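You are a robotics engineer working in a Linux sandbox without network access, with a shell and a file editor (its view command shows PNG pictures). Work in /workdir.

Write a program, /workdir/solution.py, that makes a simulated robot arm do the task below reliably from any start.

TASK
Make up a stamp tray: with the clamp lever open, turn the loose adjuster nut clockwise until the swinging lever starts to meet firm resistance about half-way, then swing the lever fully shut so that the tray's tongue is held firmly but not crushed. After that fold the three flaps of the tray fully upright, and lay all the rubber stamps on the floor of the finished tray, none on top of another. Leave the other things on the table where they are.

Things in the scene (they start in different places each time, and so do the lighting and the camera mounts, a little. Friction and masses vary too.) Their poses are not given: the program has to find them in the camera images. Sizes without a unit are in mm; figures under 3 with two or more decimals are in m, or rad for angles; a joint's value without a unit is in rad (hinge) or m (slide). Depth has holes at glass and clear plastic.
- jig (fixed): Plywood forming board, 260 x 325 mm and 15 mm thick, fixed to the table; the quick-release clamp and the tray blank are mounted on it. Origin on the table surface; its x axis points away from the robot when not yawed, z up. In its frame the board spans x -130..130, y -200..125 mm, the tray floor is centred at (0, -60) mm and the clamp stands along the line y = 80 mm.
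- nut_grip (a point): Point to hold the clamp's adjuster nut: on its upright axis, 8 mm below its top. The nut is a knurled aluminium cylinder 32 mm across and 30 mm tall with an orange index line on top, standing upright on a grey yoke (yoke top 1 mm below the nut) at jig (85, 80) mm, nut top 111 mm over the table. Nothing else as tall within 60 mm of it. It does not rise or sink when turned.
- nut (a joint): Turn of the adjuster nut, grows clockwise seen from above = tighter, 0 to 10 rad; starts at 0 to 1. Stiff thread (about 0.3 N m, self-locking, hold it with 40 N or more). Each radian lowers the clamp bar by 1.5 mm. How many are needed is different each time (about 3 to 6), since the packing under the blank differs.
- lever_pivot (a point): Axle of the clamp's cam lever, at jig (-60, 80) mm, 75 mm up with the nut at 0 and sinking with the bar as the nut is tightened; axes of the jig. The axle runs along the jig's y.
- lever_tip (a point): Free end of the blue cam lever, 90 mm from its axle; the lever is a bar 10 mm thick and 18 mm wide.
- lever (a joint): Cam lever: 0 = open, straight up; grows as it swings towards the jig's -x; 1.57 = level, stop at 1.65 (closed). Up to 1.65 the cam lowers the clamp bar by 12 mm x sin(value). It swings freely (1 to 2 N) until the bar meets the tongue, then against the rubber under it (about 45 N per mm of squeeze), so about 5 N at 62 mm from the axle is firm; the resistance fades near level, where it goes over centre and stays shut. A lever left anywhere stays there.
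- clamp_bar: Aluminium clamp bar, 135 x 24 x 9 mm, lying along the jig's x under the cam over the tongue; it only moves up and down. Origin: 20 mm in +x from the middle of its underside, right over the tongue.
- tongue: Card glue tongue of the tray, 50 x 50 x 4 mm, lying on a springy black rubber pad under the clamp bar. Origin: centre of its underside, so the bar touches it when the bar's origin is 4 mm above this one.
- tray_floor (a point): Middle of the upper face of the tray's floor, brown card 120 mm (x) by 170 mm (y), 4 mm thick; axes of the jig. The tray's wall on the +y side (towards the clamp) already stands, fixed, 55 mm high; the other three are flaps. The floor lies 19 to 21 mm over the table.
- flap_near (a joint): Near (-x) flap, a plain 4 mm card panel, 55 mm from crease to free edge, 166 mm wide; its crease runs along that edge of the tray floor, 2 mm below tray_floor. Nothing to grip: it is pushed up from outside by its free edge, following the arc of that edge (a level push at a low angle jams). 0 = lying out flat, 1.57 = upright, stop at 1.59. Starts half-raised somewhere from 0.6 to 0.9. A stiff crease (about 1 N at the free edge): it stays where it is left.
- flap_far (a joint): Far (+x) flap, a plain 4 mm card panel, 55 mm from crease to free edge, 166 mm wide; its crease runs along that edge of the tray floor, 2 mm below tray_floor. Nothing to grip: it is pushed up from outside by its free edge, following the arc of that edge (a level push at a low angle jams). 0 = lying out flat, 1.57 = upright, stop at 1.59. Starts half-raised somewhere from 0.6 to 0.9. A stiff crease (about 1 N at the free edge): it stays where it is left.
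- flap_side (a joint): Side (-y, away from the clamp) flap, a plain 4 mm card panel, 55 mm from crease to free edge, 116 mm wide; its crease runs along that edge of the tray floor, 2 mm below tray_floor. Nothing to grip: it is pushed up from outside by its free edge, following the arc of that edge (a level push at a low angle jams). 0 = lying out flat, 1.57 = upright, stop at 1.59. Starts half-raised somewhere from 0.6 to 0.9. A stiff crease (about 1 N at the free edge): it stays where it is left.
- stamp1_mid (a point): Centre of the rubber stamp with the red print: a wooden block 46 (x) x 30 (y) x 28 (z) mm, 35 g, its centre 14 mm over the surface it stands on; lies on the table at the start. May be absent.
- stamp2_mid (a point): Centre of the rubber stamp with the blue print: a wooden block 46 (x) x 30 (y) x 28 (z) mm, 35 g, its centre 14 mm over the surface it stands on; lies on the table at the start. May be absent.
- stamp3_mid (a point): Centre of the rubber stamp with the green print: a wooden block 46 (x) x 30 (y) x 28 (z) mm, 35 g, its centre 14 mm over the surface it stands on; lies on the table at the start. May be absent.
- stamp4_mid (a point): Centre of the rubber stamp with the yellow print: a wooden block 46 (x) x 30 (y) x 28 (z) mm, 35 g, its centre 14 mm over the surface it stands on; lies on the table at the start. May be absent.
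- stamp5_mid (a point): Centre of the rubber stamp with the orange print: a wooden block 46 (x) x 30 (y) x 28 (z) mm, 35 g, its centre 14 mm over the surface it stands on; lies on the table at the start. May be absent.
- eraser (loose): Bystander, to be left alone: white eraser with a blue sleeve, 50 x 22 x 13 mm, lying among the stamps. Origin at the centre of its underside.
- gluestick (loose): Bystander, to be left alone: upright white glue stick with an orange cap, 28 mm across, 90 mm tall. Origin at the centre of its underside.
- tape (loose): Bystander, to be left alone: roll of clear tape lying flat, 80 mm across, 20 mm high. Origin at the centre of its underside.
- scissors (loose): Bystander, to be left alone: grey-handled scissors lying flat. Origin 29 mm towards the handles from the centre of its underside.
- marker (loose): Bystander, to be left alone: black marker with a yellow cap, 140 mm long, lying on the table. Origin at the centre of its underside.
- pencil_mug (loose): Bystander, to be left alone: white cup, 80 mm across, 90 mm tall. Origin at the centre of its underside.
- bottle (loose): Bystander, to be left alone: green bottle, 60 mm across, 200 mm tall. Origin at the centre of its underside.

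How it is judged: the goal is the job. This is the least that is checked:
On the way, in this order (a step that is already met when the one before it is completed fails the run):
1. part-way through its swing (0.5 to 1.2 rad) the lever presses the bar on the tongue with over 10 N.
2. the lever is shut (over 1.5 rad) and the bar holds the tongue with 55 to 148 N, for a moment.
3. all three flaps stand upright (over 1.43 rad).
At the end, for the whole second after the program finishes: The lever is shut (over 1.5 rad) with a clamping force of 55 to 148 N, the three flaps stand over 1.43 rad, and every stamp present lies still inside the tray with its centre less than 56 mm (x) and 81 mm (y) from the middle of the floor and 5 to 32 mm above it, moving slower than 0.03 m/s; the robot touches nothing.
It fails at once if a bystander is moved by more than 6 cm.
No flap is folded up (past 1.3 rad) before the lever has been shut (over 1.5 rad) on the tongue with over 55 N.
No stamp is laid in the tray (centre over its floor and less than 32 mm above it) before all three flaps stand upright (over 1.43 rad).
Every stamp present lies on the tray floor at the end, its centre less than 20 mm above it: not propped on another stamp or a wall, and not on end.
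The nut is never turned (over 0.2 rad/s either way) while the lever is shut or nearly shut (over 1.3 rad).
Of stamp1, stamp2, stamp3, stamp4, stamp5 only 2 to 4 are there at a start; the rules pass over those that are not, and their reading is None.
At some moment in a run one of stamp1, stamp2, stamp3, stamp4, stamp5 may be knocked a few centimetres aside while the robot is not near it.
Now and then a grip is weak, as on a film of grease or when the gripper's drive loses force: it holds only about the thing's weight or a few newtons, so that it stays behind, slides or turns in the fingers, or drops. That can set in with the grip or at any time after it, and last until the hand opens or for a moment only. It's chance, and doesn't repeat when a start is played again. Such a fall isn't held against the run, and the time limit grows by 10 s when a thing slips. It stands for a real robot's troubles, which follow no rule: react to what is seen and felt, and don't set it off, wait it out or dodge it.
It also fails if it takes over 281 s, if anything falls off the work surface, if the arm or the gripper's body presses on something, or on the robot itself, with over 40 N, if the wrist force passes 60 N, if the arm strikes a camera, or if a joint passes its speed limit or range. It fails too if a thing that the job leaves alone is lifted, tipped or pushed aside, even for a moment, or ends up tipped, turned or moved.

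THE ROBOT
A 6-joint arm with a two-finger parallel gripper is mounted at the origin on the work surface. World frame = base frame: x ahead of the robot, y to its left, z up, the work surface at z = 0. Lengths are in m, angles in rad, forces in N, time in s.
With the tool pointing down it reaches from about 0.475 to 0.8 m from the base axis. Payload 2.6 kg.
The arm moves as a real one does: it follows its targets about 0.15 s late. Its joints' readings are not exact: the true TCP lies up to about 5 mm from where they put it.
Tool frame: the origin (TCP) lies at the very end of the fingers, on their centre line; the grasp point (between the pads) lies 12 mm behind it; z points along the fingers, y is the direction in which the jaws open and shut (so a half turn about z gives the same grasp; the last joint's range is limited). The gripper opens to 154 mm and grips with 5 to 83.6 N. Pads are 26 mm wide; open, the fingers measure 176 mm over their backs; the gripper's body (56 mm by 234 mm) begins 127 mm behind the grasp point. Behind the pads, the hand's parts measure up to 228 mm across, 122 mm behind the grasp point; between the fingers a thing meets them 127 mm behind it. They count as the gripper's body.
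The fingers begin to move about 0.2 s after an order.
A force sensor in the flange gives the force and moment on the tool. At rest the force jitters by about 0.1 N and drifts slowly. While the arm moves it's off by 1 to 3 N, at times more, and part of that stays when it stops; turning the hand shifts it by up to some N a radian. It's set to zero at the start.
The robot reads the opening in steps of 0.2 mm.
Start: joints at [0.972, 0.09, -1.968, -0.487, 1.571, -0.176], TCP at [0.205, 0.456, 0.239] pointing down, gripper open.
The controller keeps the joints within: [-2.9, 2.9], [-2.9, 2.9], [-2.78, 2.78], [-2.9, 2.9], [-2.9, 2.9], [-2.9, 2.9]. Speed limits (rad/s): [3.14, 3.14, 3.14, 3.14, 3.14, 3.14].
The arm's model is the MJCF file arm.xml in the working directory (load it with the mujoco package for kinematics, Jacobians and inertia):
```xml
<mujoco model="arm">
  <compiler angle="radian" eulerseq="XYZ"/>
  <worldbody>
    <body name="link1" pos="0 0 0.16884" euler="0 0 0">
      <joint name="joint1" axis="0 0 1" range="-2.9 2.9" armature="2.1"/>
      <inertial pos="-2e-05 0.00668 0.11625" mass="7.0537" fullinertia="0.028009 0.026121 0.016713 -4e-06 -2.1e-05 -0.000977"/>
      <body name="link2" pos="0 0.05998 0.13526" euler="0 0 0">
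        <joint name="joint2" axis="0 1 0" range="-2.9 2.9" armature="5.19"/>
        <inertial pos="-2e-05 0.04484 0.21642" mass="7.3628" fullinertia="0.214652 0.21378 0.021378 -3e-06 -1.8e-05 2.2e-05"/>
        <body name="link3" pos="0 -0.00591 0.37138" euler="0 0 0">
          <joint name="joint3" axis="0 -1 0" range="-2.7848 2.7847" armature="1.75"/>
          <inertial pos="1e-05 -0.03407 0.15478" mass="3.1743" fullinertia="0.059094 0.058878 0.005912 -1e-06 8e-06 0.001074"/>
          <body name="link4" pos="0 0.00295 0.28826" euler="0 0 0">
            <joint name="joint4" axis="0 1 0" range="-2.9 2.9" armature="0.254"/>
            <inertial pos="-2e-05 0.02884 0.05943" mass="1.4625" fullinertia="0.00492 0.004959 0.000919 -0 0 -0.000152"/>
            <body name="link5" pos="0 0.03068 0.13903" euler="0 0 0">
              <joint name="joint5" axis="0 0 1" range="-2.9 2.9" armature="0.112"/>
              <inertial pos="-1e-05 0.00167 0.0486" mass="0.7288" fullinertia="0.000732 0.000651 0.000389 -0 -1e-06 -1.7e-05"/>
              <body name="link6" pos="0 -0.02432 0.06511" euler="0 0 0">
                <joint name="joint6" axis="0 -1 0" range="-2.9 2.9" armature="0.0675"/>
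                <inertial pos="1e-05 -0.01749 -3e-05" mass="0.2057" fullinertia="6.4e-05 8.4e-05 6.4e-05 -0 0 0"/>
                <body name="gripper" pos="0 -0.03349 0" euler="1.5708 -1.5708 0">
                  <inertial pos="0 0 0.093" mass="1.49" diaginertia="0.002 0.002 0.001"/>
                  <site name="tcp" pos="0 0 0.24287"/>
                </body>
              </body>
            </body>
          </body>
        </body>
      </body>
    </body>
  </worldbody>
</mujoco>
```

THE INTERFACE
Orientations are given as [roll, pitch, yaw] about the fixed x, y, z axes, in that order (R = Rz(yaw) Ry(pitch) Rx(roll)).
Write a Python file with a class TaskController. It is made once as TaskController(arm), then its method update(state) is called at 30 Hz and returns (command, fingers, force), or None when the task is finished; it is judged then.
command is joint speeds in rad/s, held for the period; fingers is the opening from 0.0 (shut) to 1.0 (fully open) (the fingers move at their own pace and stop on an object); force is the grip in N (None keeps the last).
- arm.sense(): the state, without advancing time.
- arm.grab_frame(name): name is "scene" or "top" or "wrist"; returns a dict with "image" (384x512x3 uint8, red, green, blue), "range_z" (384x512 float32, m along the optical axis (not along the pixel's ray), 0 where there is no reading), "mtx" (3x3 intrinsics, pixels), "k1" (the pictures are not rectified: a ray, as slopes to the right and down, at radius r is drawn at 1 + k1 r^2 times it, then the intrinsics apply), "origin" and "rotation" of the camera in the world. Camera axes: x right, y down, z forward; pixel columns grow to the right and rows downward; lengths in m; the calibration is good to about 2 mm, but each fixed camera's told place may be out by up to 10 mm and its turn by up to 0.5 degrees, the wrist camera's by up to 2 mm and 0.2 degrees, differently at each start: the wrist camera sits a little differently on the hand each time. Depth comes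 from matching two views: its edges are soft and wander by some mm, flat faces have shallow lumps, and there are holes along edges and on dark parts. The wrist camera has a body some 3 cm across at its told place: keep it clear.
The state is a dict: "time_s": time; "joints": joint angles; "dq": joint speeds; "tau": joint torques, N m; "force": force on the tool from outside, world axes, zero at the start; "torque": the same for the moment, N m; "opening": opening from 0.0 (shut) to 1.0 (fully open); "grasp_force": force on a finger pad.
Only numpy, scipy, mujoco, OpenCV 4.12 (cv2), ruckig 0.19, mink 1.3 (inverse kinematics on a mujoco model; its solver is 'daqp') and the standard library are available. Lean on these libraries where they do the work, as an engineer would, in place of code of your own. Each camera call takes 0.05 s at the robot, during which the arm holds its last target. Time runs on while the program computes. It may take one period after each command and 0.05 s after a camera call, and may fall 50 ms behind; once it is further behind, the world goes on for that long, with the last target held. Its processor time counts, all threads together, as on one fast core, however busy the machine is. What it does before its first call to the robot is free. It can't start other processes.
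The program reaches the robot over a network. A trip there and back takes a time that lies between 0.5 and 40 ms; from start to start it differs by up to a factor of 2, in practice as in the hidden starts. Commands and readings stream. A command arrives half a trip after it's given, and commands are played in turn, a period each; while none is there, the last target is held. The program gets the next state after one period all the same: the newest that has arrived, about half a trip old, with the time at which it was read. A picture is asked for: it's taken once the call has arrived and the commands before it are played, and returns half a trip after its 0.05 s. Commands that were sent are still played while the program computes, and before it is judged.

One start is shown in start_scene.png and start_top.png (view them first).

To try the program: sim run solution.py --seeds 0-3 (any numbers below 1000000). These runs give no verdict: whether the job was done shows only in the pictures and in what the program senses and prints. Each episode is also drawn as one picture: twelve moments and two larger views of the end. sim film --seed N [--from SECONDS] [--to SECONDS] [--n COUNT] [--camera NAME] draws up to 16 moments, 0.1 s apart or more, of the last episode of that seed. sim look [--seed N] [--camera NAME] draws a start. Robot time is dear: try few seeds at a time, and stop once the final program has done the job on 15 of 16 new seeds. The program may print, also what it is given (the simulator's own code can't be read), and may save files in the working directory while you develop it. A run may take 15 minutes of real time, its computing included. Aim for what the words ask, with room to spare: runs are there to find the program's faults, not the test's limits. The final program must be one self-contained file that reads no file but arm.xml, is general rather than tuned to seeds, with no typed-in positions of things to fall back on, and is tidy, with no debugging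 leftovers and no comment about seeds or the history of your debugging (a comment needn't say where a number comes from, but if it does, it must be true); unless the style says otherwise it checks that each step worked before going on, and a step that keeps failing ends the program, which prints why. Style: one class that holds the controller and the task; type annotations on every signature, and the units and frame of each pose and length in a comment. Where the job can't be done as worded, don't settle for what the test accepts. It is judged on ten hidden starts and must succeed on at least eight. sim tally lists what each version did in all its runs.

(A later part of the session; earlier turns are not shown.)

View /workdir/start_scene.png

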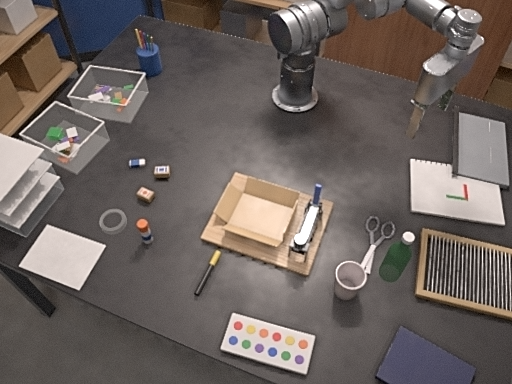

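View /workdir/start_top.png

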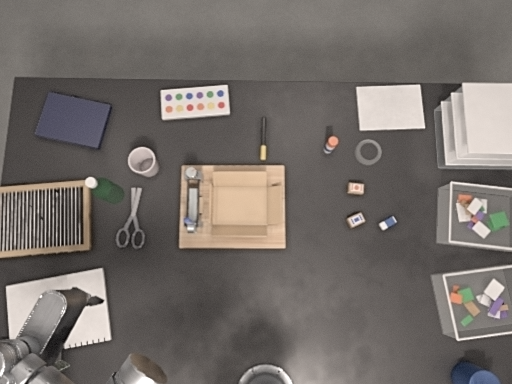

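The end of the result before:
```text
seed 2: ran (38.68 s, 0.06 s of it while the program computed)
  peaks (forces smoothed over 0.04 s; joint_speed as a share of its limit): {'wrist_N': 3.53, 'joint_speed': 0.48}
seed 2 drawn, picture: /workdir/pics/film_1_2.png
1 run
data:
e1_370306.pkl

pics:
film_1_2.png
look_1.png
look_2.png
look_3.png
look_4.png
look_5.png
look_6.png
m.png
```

```bash
cd /workdir; cat > v.py <<'E'
import pickle,numpy as np,cv2,mujoco,sys,glob,os
np.set_printoptions(precision=4,suppress=True,linewidth=150)
def load(p=None):
    if p is None: p=max(glob.glob('data/*.pkl'),key=os.path.getmtime)
    return pickle.load(open(p,'rb'))
m=mujoco.MjModel.from_xml_path('arm.xml');d=mujoco.MjData(m)
def fk(q):
    d.qpos[:]=q;mujoco.mj_kinematics(m,d);return d.site_xpos[0].copy(),d.site_xmat[0].reshape(3,3).copy()
def dep(f,lo=None,hi=None):
    z=f['range_z'];v=z[z>0];lo,hi=np.percentile(v,[1,99])
    im=cv2.applyColorMap(np.clip((z-lo)/(hi-lo)*255,0,255).astype(np.uint8),cv2.COLORMAP_TURBO);im[z==0]=0;return im
def bgr(f): return f['image'][:,:,::-1].copy()
def grid(ims,n,path):
    ims=list(ims)
    while len(ims)%n: ims.append(np.zeros_like(ims[0]))
    cv2.imwrite(path,np.vstack([np.hstack(ims[i:i+n]) for i in range(0,len(ims),n)]))
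def plot(series,w=750,h=300,title=''):
    im=np.full((h,w,3),255,np.uint8)
    X=np.concatenate([s[0] for s in series]);Y=np.concatenate([s[1] for s in series])
    x0,x1,y0,y1=X.min(),X.max()+1e-9,Y.min(),Y.max()+1e-9
    P=lambda x,y:np.c_[50+(np.asarray(x)-x0)/(x1-x0)*(w-60),h-20-(np.asarray(y)-y0)/(y1-y0)*(h-35)].astype(np.int32)
    for t in np.linspace(0,1,9):
        y=y0+t*(y1-y0);x=x0+t*(x1-x0);p=P([x0,x1],[y,y]);cv2.line(im,tuple(p[0]),tuple(p[1]),(220,)*3);cv2.putText(im,'%.3g'%y,(0,p[0][1]),0,.35,(0,0,0))
        p=P([x,x],[y0,y1]);cv2.line(im,tuple(p[0]),tuple(p[1]),(220,)*3);cv2.putText(im,'%.4g'%x,(p[0][0]-15,h-5),0,.35,(0,0,0))
    C=[(0,0,255),(0,160,0),(255,0,0),(0,0,0),(200,0,200),(0,160,200),(160,160,0)]
    for i,s in enumerate(series): cv2.polylines(im,[P(s[0],s[1])],False,C[i%7])
    cv2.putText(im,title,(60,12),0,.45,(0,0,0));return im
E
cat > a.py <<'E'
from v import *
L,F=load()
for f in F:
    p,R=fk(f['q'])
    print(f['name'],f['origin'],f['k1'],np.array(f['mtx'])[[0,0,1],[0,2,2]], *( (R.T@(f['origin']-p),(R.T@f['rotation']).ravel()) if f['name']=='wrist' else ()))
W=[f for f in F if f['name']=='wrist']
S=[W[i] for i in (1,3,5,7,9,12)]
grid([bgr(f) for f in S[:3]]+[dep(f) for f in S[:3]]+[bgr(f) for f in S[3:]]+[dep(f) for f in S[3:]],3,'pics/m.png')
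t=np.array([l['time_s'] for l in L]);A=lambda k:np.array([l[k] for l in L])
grid([plot([(t,A('force')[:,i]) for i in range(3)],1500,title='F'),plot([(t,A('torque')[:,i]) for i in range(3)],1500,title='T'),plot([(t,(A('tcp')-A('cmd')[:,:3])[:,i].clip(-.005,.005)) for i in range(3)],1500),plot([(t,A('opening'))],1500)],1,'pics/p.png')
E
python a.py
```

View /workdir/pics/m.png

View /workdir/pics/p.png

View /workdir/pics/film_1_2.png

```text
top [0.3703 0.075  1.2704] 0.011801881881218801 [399.0724 251.0795 191.7291]
scene [1.2177 0.3635 1.1225] -0.11954265357042158 [446.4903 253.1087 195.0087]
wrist [0.2248 0.5361 0.4521] -0.009964016337813611 [391.8484 259.7102 197.1345] [ 0.0826 -0.0147 -0.2213] [1.1912 2.6263 0.3953]
top [0.3703 0.075  1.2704] 0.011801881881218801 [399.0724 251.0795 191.7291]
wrist [0.6032 0.0648 0.53  ] -0.009964016337813611 [391.8484 259.7102 197.1345] [ 0.0827 -0.0147 -0.2221] [ 2.8883 -0.0001  1.6173]
wrist [0.6032 0.0647 0.53  ] -0.009964016337813611 [391.8484 259.7102 197.1345] [ 0.0827 -0.0147 -0.222 ] [ 2.8883 -0.0001  1.6174]
scene [1.2177 0.3635 1.1225] -0.11954265357042158 [446.4903 253.1087 195.0087]
wrist [0.506  0.1326 0.5283] -0.009964016337813611 [391.8484 259.7102 197.1345] [ 0.0827 -0.0147 -0.2221] [-0.0131  2.8964  0.0482]
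wrist [0.506  0.1326 0.5283] -0.009964016337813611 [391.8484 259.7102 197.1345] [ 0.0827 -0.0147 -0.2221] [-0.0131  2.8964  0.0481]
scene [1.2177 0.3635 1.1225] -0.11954265357042158 [446.4903 253.1087 195.0087]
wrist [ 0.5354 -0.0328  0.529 ] -0.009964016337813611 [391.8484 259.7102 197.1345] [ 0.0827 -0.0147 -0.222 ] [-0.0179 -2.8471  3.1874]
wrist [ 0.5354 -0.0328  0.529 ] -0.009964016337813611 [391.8484 259.7102 197.1345] [ 0.0827 -0.0147 -0.222 ] [-0.0179 -2.8471  3.1875]
scene [1.2177 0.3635 1.1225] -0.11954265357042158 [446.4903 253.1087 195.0087]
wrist [0.6045 0.1146 0.43  ] -0.009964016337813611 [391.8484 259.7102 197.1345] [ 0.0827 -0.0147 -0.2221] [ 2.8879 -0.001   1.6199]
wrist [0.6045 0.1147 0.4299] -0.009964016337813611 [391.8484 259.7102 197.1345] [ 0.0826 -0.0148 -0.222 ] [ 2.8877 -0.001   1.6197]
scene [1.2177 0.3635 1.1225] -0.11954265357042158 [446.4903 253.1087 195.0087]
wrist [ 0.5836 -0.3161  0.4497] -0.009964016337813611 [391.8484 259.7102 197.1345] [ 0.0827 -0.0147 -0.222 ] [ 2.8907 -0.0063  1.6061]
wrist [ 0.5836 -0.3161  0.4497] -0.009964016337813611 [391.8484 259.7102 197.1345] [ 0.0827 -0.0146 -0.222 ] [ 2.8907 -0.0063  1.6061]
scene [1.2177 0.3635 1.1225] -0.11954265357042158 [446.4903 253.1087 195.0087]
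wrist [ 0.5836 -0.3162  0.4497] -0.009964016337813611 [391.8484 259.7102 197.1345] [ 0.0827 -0.0147 -0.2221] [ 2.8907 -0.0069  1.6061]
scene [1.2177 0.3635 1.1225] -0.11954265357042158 [446.4903 253.1087 195.0087]
wrist [0.7039 0.1347 0.4504] -0.009964016337813611 [391.8484 259.7102 197.1345] [ 0.0827 -0.0147 -0.2221] [2.8882 0.     1.6182]
scene [1.2177 0.3635 1.1225] -0.11954265357042158 [446.4903 253.1087 195.0087]
```

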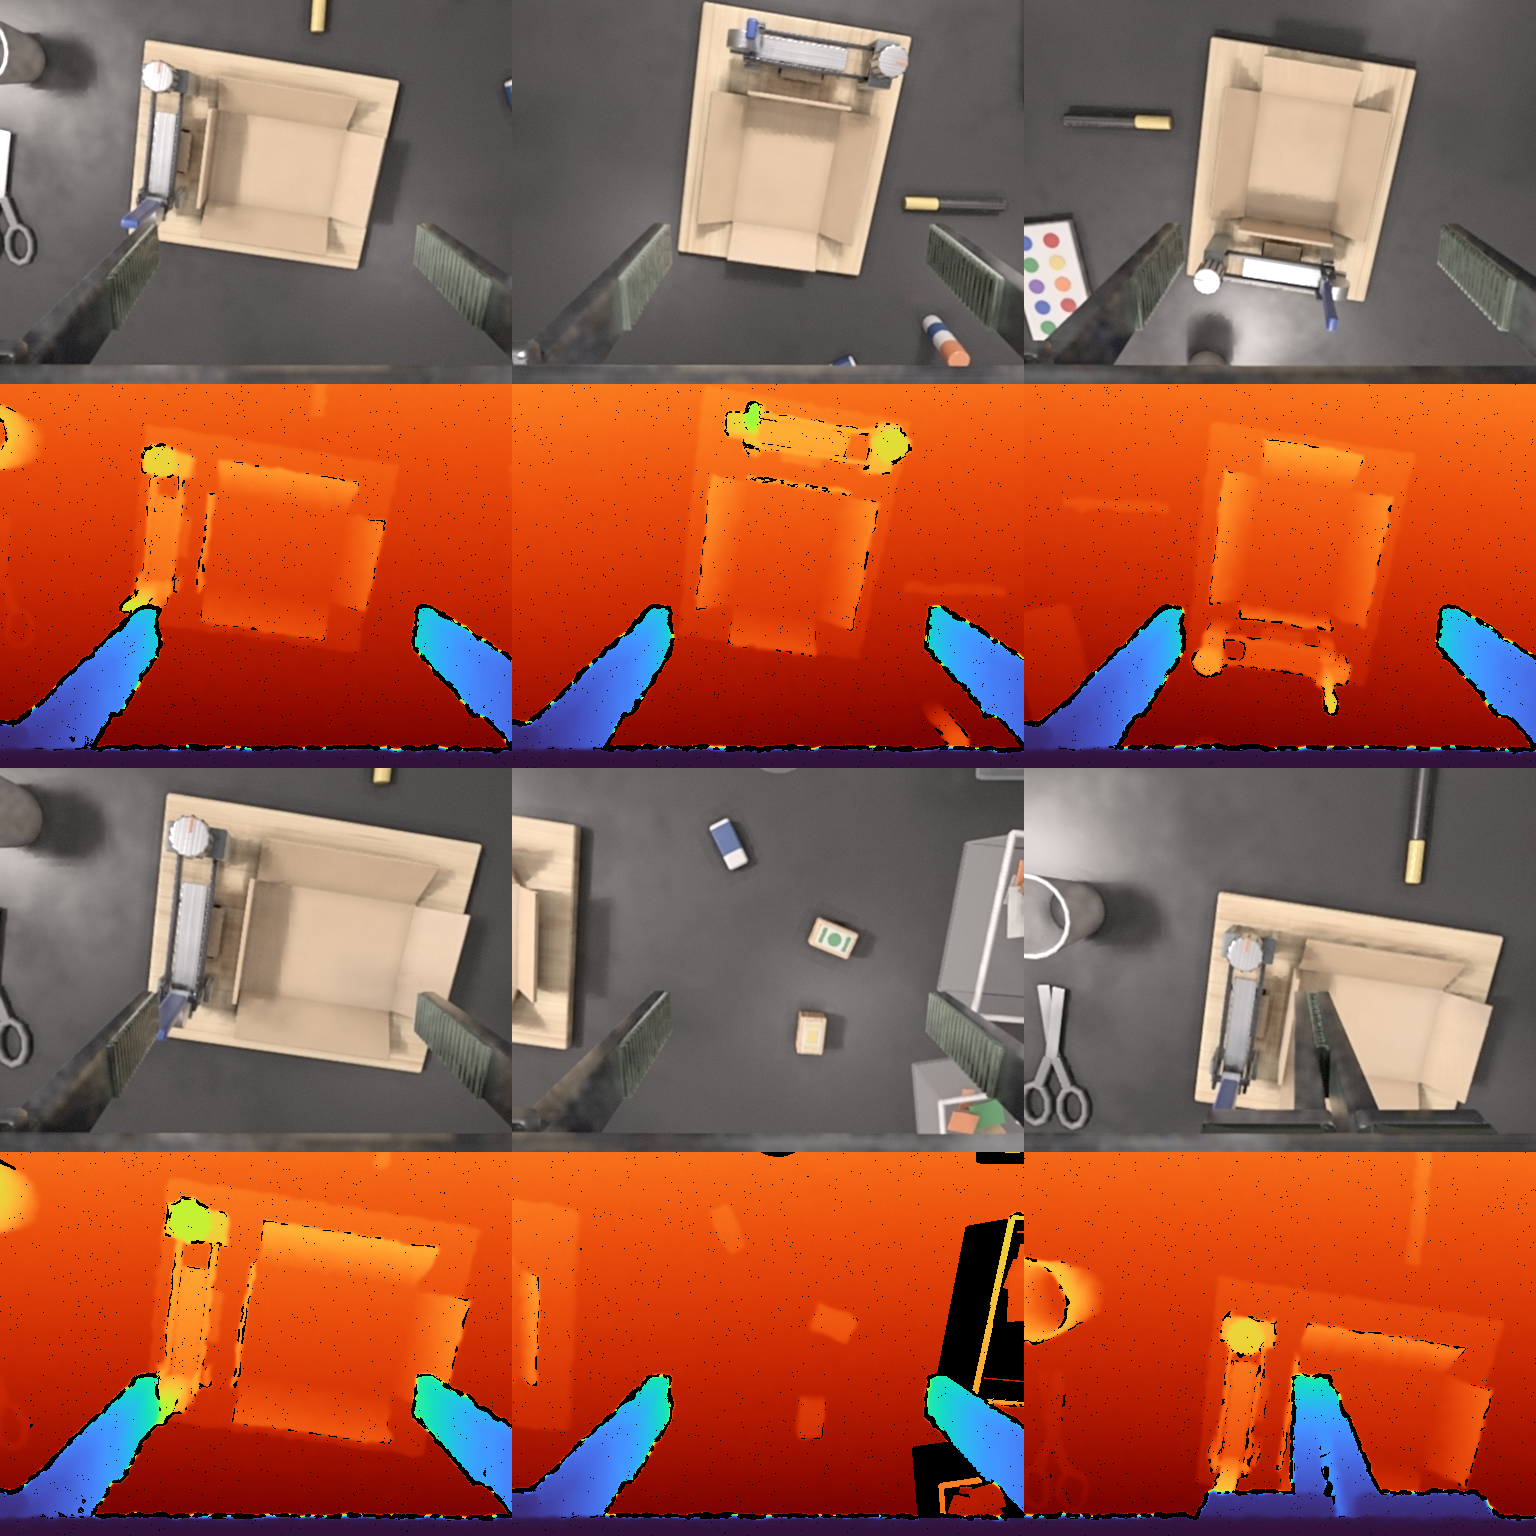

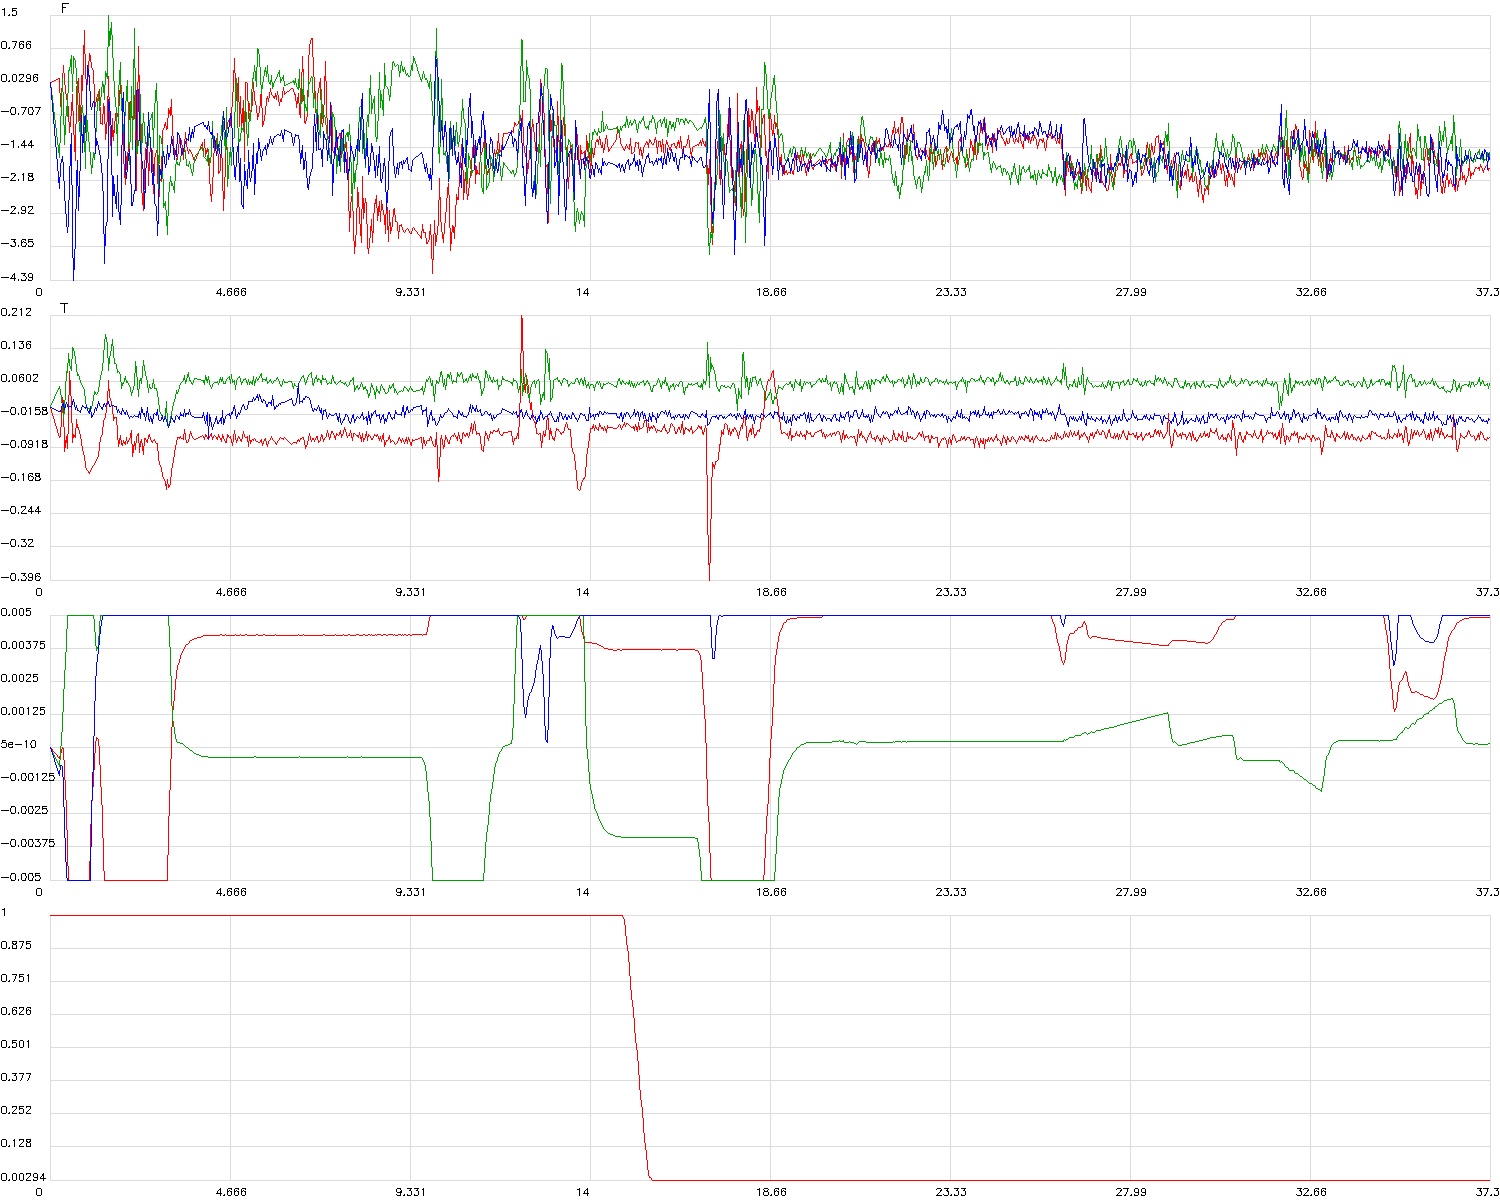

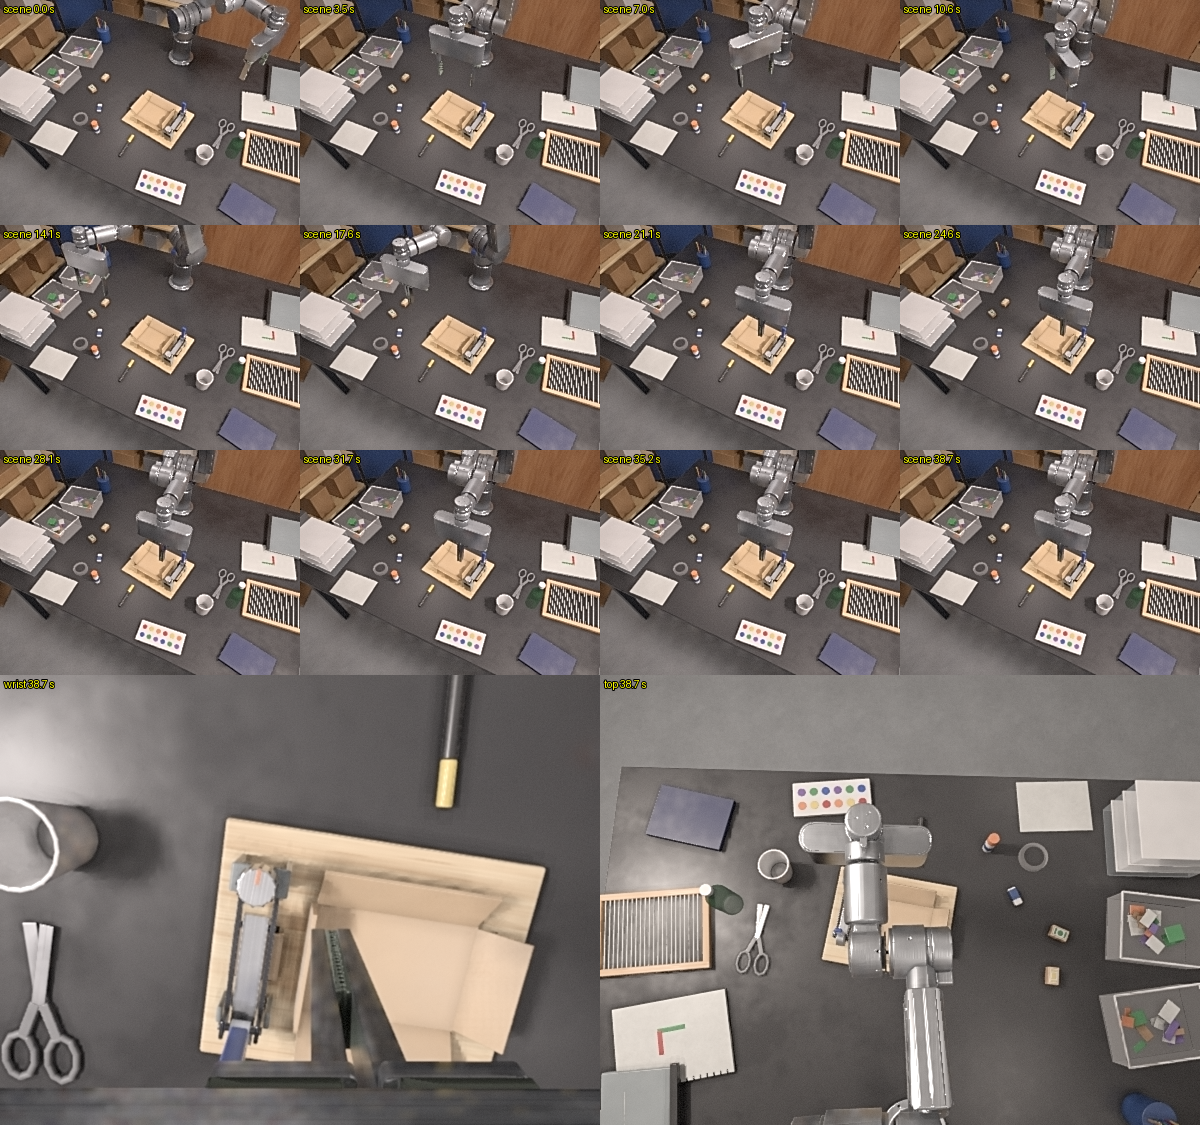

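```bash
cd /workdir; cat > a.py <<'E'
from v import *
from scipy.spatial.transform import Rotation as Ro
L,F=load()
t=np.array([l['time_s'] for l in L]);A=lambda k:np.array([l[k] for l in L])
e=A('joints')-A('qc')
grid([plot([(t,e[:,i].clip(-.02,.02)) for i in range(6)],1500,500,title='dq'),plot([(t,(A('tcp')-A('cmd')[:,:3])[:,i].clip(-.015,.015)) for i in range(3)],1500,500)],1,'pics/p.png')
print(t[:12],np.unique(np.diff(t).round(3),return_counts=True))
print(e[:8])
def cloud(f):
    K=np.array(f['mtx']);u,v=np.meshgrid(np.arange(512),np.arange(384))
    xd=(u-K[0,2])/K[0,0];yd=(v-K[1,2])/K[1,1];x,y=xd,yd
    for i in range(5): s=1+f['k1']*(x*x+y*y);x,y=xd/s,yd/s
    z=f['range_z'];return np.dstack([x*z,y*z,z])@Ro.from_euler('xyz',f['rotation']).as_matrix().T+f['origin']
for f in F:
    P=cloud(f).reshape(-1,3)[f['range_z'].ravel()>0];P=P[(abs(P[:,2])<.011)&(P[:,0]<.85)&(abs(P[:,1])<.6)&(P[:,0]>.2)]
    for i in range(3):
        c=np.linalg.lstsq(np.c_[P[:,:2]-[.55,0],np.ones(len(P))],P[:,2],rcond=None)[0];r=P[:,2]-np.c_[P[:,:2]-[.55,0],np.ones(len(P))]@c;P=P[abs(r)<2.5*r.std()]
    print(f['name'],f['pose'],c,r.std())
    if f['name']=='wrist': print('    ',Ro.from_matrix(fk(f['q'])[1].T@Ro.from_euler('xyz',f['rotation']).as_matrix()).as_euler('xyz'))
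E
python a.py
```

View /workdir/pics/p.png

```text
[0.     0.25   0.2833 0.3167 0.35   0.3833 0.4167 0.45   0.4833 0.5167 0.55   0.5833] (array([0.033, 0.133, 0.142, 0.192, 0.2  , 0.25 ]), array([1075,    1,    1,    4,    1,    1]))
[[ 0.      0.      0.      0.      0.      0.    ]
 [-0.0001  0.0088  0.0213  0.0317 -0.      0.    ]
 [ 0.0002  0.0089  0.0215  0.0304  0.      0.0002]
 [ 0.0009  0.0099  0.0195  0.0235  0.0001  0.0007]
 [ 0.0022  0.0111  0.0144  0.0129 -0.      0.0016]
 [ 0.0046  0.0127  0.008   0.0021 -0.0002  0.0032]
 [ 0.0084  0.0156  0.0019 -0.0096  0.0002  0.0055]
 [ 0.0131  0.0195 -0.004  -0.0219  0.0001  0.0086]]
top [0.2023 0.4518 0.2322 1.1481 0.    ] [0.0025 0.0012 0.0061] 0.0027250766751893457
scene [0.2023 0.4518 0.2322 1.1481 0.    ] [ 0.0005  0.0056 -0.0058] 0.0035253117466834214
wrist [0.2023 0.4518 0.2322 1.1481 0.    ] [-0.0219  0.02   -0.0163] 0.003675472952661308
     [-0.2454 -0.0005  1.5704]
top [0.2023 0.4518 0.2322 1.1481 0.    ] [0.0021 0.0012 0.0062] 0.002726905347892405
wrist [ 0.52  0.05  0.3  -0.    0.  ] [-0.0029 -0.0022 -0.007 ] 0.001380701363662536
     [-0.2436 -0.0002  1.5703]
wrist [ 0.52  0.05  0.3  -0.    0.  ] [-0.0029 -0.0023 -0.007 ] 0.0013820630867562279
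     [-0.2436 -0.0002  1.5704]
scene [ 0.52  0.05  0.3  -0.    0.  ] [-0.0005  0.0061 -0.0057] 0.0035797600612283756
wrist [0.52 0.05 0.3  1.57 0.  ] [-0.0004 -0.0017 -0.0067] 0.0019247428735287284
     [-0.2437 -0.0002  1.5703]
wrist [0.52 0.05 0.3  1.57 0.  ] [-0.0004 -0.0019 -0.0067] 0.001802935148973224
     [-0.2437 -0.0002  1.5703]
scene [0.52 0.05 0.3  1.57 0.  ] [-0.001   0.0053 -0.0057] 0.003502814676185263
wrist [ 0.52  0.05  0.3  -1.57  0.  ] [-0.0033 -0.0007 -0.0071] 0.0014174369871016446
     [-0.2436 -0.0002  1.5703]
wrist [ 0.52  0.05  0.3  -1.57  0.  ] [-0.0032 -0.0005 -0.007 ] 0.001512570803379243
     [-0.2436 -0.0002  1.5704]
scene [ 0.52  0.05  0.3  -1.57  0.  ] [ 0.0002  0.0055 -0.0059] 0.003497690023201361
wrist [ 0.52  0.1   0.2  -0.    0.  ] [ 0.0034 -0.0078 -0.0028] 0.005280776465725409
     [-0.2436 -0.0002  1.5703]
wrist [ 0.52  0.1   0.2  -0.    0.  ] [ 0.0034 -0.0079 -0.0028] 0.005315206051931922
     [-0.2438 -0.0002  1.5702]
scene [ 0.52  0.1   0.2  -0.    0.  ] [-0.0004  0.0054 -0.0058] 0.003530441975409665
wrist [ 0.5  -0.33  0.22  0.    0.  ] [-0.0035 -0.0009 -0.007 ] 0.0009924286482633324
     [-0.2437 -0.0002  1.5703]
wrist [ 0.5  -0.33  0.22  0.    0.  ] [-0.0034 -0.0007 -0.007 ] 0.0009959664869410498
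     [-0.2437 -0.0002  1.5704]
scene [ 0.5  -0.33  0.22  0.    0.  ] [ 0.0006  0.0057 -0.006 ] 0.0034383958536965105
wrist [ 0.5  -0.33  0.22  0.    0.  ] [-0.0032 -0.0011 -0.0071] 0.0009574484483581404
     [-0.2436 -0.0002  1.5703]
scene [ 0.5  -0.33  0.22  0.    0.  ] [ 0.0007  0.0061 -0.0058] 0.003469462003068849
wrist [0.62 0.12 0.22 0.   0.  ] [-0.005  -0.0025 -0.0056] 0.001957432811133219
     [-0.2436 -0.0002  1.5703]
scene [0.62 0.12 0.22 0.   0.  ] [-0.001   0.0055 -0.0055] 0.0036286593673865017
```

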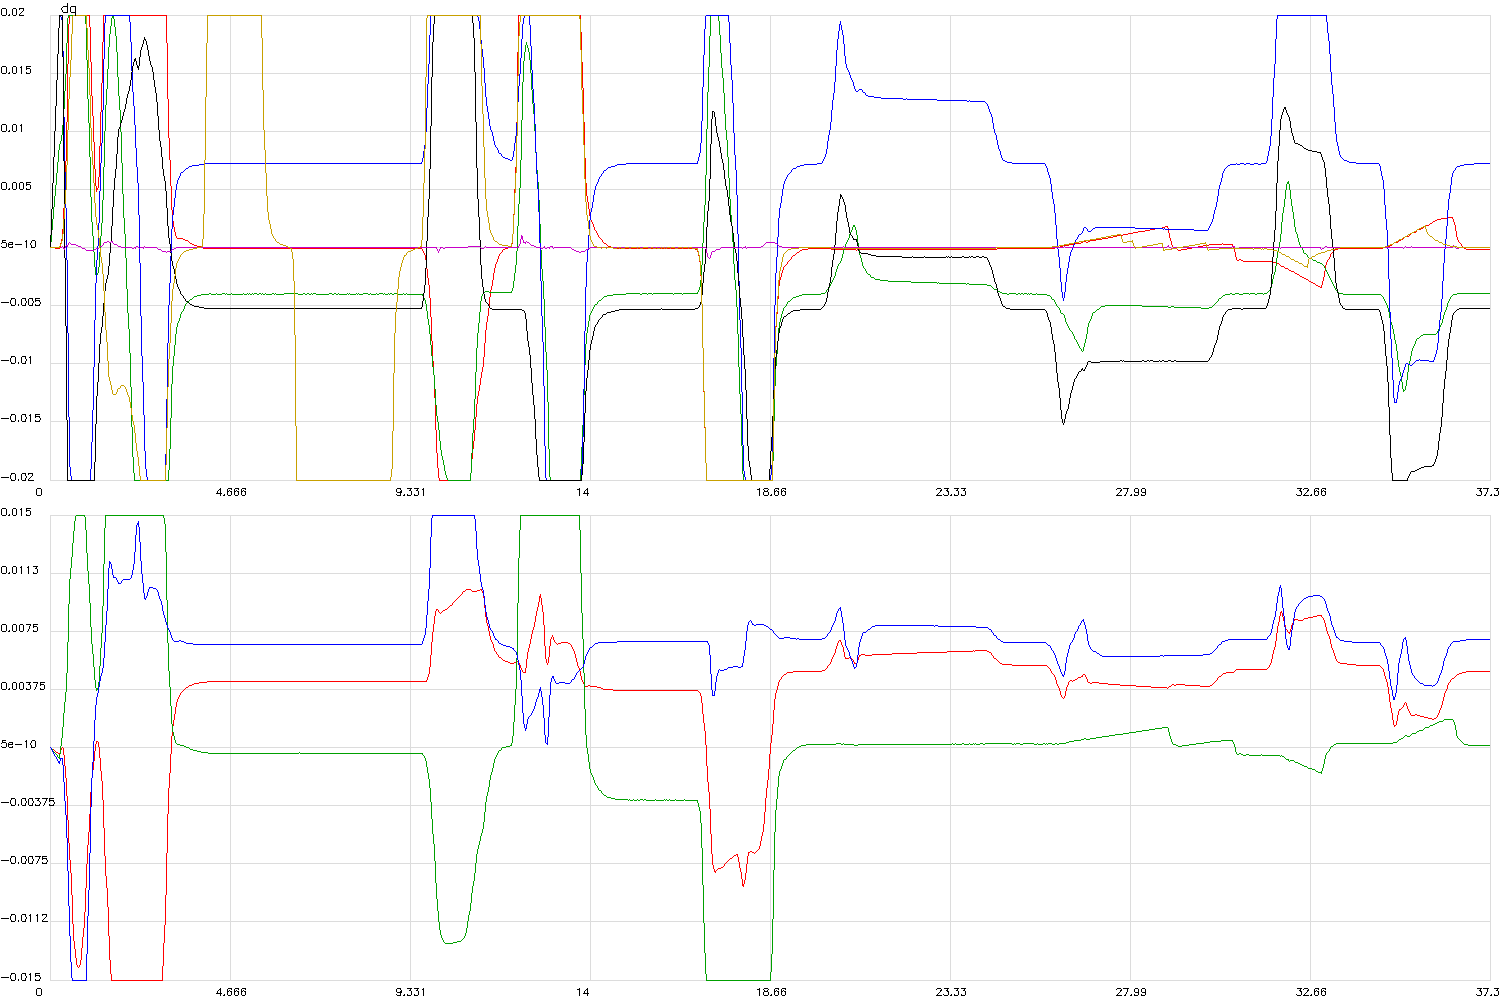

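```bash
cd /workdir; cat >> v.py <<'E'
from scipy.spatial.transform import Rotation as Ro
def cloud(f):
    K=np.array(f['mtx']);u,v=np.meshgrid(np.arange(512),np.arange(384))
    xd=(u-K[0,2])/K[0,0];yd=(v-K[1,2])/K[1,1];x,y=xd,yd
    for i in range(5): s=1+f['k1']*(x*x+y*y);x,y=xd/s,yd/s
    z=f['range_z'];return np.dstack([x*z,y*z,z])@Ro.from_euler('xyz',f['rotation']).as_matrix().T+f['origin']
def scat(a,b,col,xr,yr,s=4000):
    im=np.full((int((yr[1]-yr[0])*s),int((xr[1]-xr[0])*s),3),40,np.uint8)
    for g in np.arange(np.ceil(xr[0]*100),xr[1]*100): x=int((g/100-xr[0])*s);im[:,min(x,im.shape[1]-1)]=70;cv2.putText(im,'%d'%g,(x,10),0,.35,(0,255,255))
    for g in np.arange(np.ceil(yr[0]*100),yr[1]*100): y=int((yr[1]-g/100)*s);im[min(y,im.shape[0]-1)]=70;cv2.putText(im,'%d'%g,(0,y),0,.35,(0,255,255))
    u=((a-xr[0])*s).astype(int);v=((yr[1]-b)*s).astype(int);k=(u>0)&(v>0)&(u<im.shape[1]-1)&(v<im.shape[0]-1)
    for i in (0,1):
        for j in (0,1): im[v[k]+i,u[k]+j]=col[k]
    return im
E
cat > a.py <<'E'
from v import *
L,F=load()
W=[f for f in F if f['name']=='wrist']
ims=[]
for f in (W[9],W[11]):
    p,R=fk(f['q']);P=(cloud(f).reshape(-1,3)-p)@R;c=bgr(f).reshape(-1,3);k=(f['range_z'].ravel()>0)&(P[:,2]<.02)
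    c=np.clip(c*2.+40,0,255)
    ims+=[scat(P[k,1],-P[k,2],c[k],(-.1,.1),(-.02,.14)),scat(P[k,0],-P[k,2],c[k],(-.1,.1),(-.02,.14))]
grid(ims,2,'pics/p.png')
grid([cv2.resize(bgr(W[3])[0:128,170:426],None,fx=5,fy=5,interpolation=cv2.INTER_CUBIC),cv2.resize(bgr(W[5])[210:338,130:386],None,fx=5,fy=5,interpolation=cv2.INTER_CUBIC)],1,'pics/m.png')
for f in (F[0],W[1],W[5],W[9]):
    h=cv2.cvtColor(f['image'],cv2.COLOR_RGB2HSV);print(h[150,60:420:12].T)
E
python a.py
```

View /workdir/pics/p.png

View /workdir/pics/m.png

```text
[[ 12  13   9 174  11  12  11  12  11  10  11   9   9  11   9   9   8  18   9   9   9  13   4  12  10  13  11   9  13  11]
 [ 20  20  18  14  20  20  25  19  21  22  19  18  19  21  19  19  22  90  20  20  21  20  11  20  23  23  28  21  21  22]
 [165 156 139  88 141 125 111 201  98 106 108 100  95  95  96  96  93  74  90  89  84  91 165  64  67  78  73  87  86  91]]
[[  5   4   9   4   5   9  10  16   0 174  15  15  15  14  15  15  15  15  15  15  15  15  15  15  15  14  15  14   8   0]
 [ 11  12  13  13  12  14  20  44   5   5  72 101  58  76  75  77  67  67  67  68  68  68  67  68  65  61  59  67  16  10]
 [136 143 135 140 127 127 116 240 234 240 113  93 234 150 166 173 229 231 231 230 230 230 229 222 233 242 241  87  63  77]]
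[[  0   0   0   0   6   0   0   0   6   0  16  16  15  15  15  15  15  15  15  15  15  15  15  15  15  16  16   8   8   8]
 [ 11  11  11  11  13  13  10  11  13  12  61  73  74  74  73  65  66  66  65  65  66  67  74  71  71  71  52  12  11  12]
 [ 94  92  92  97  95  97 100  97  98  86 237 204 210 207 198 230 228 229 227 226 225 223 208 217 215 200 227  88  93  87]]
[[ 15  10   0   6   6   6   0   6   5   6   6   0   0   6   0   6   6   6   6   0   9  13   8   6   0   0   0   6   0   0]
 [ 77  29  13  14  11  11  11  11  13  12  11  10   9  12  10  13  13  12  12  10  22  85  12  14  10  10  10  13  11  11]
 [129  53  77  88 115 114 117 113 114 110 112 105 108 110 101 101 102 104 104 100  83  72  85  94 102 101 101  98  95  95]]
```

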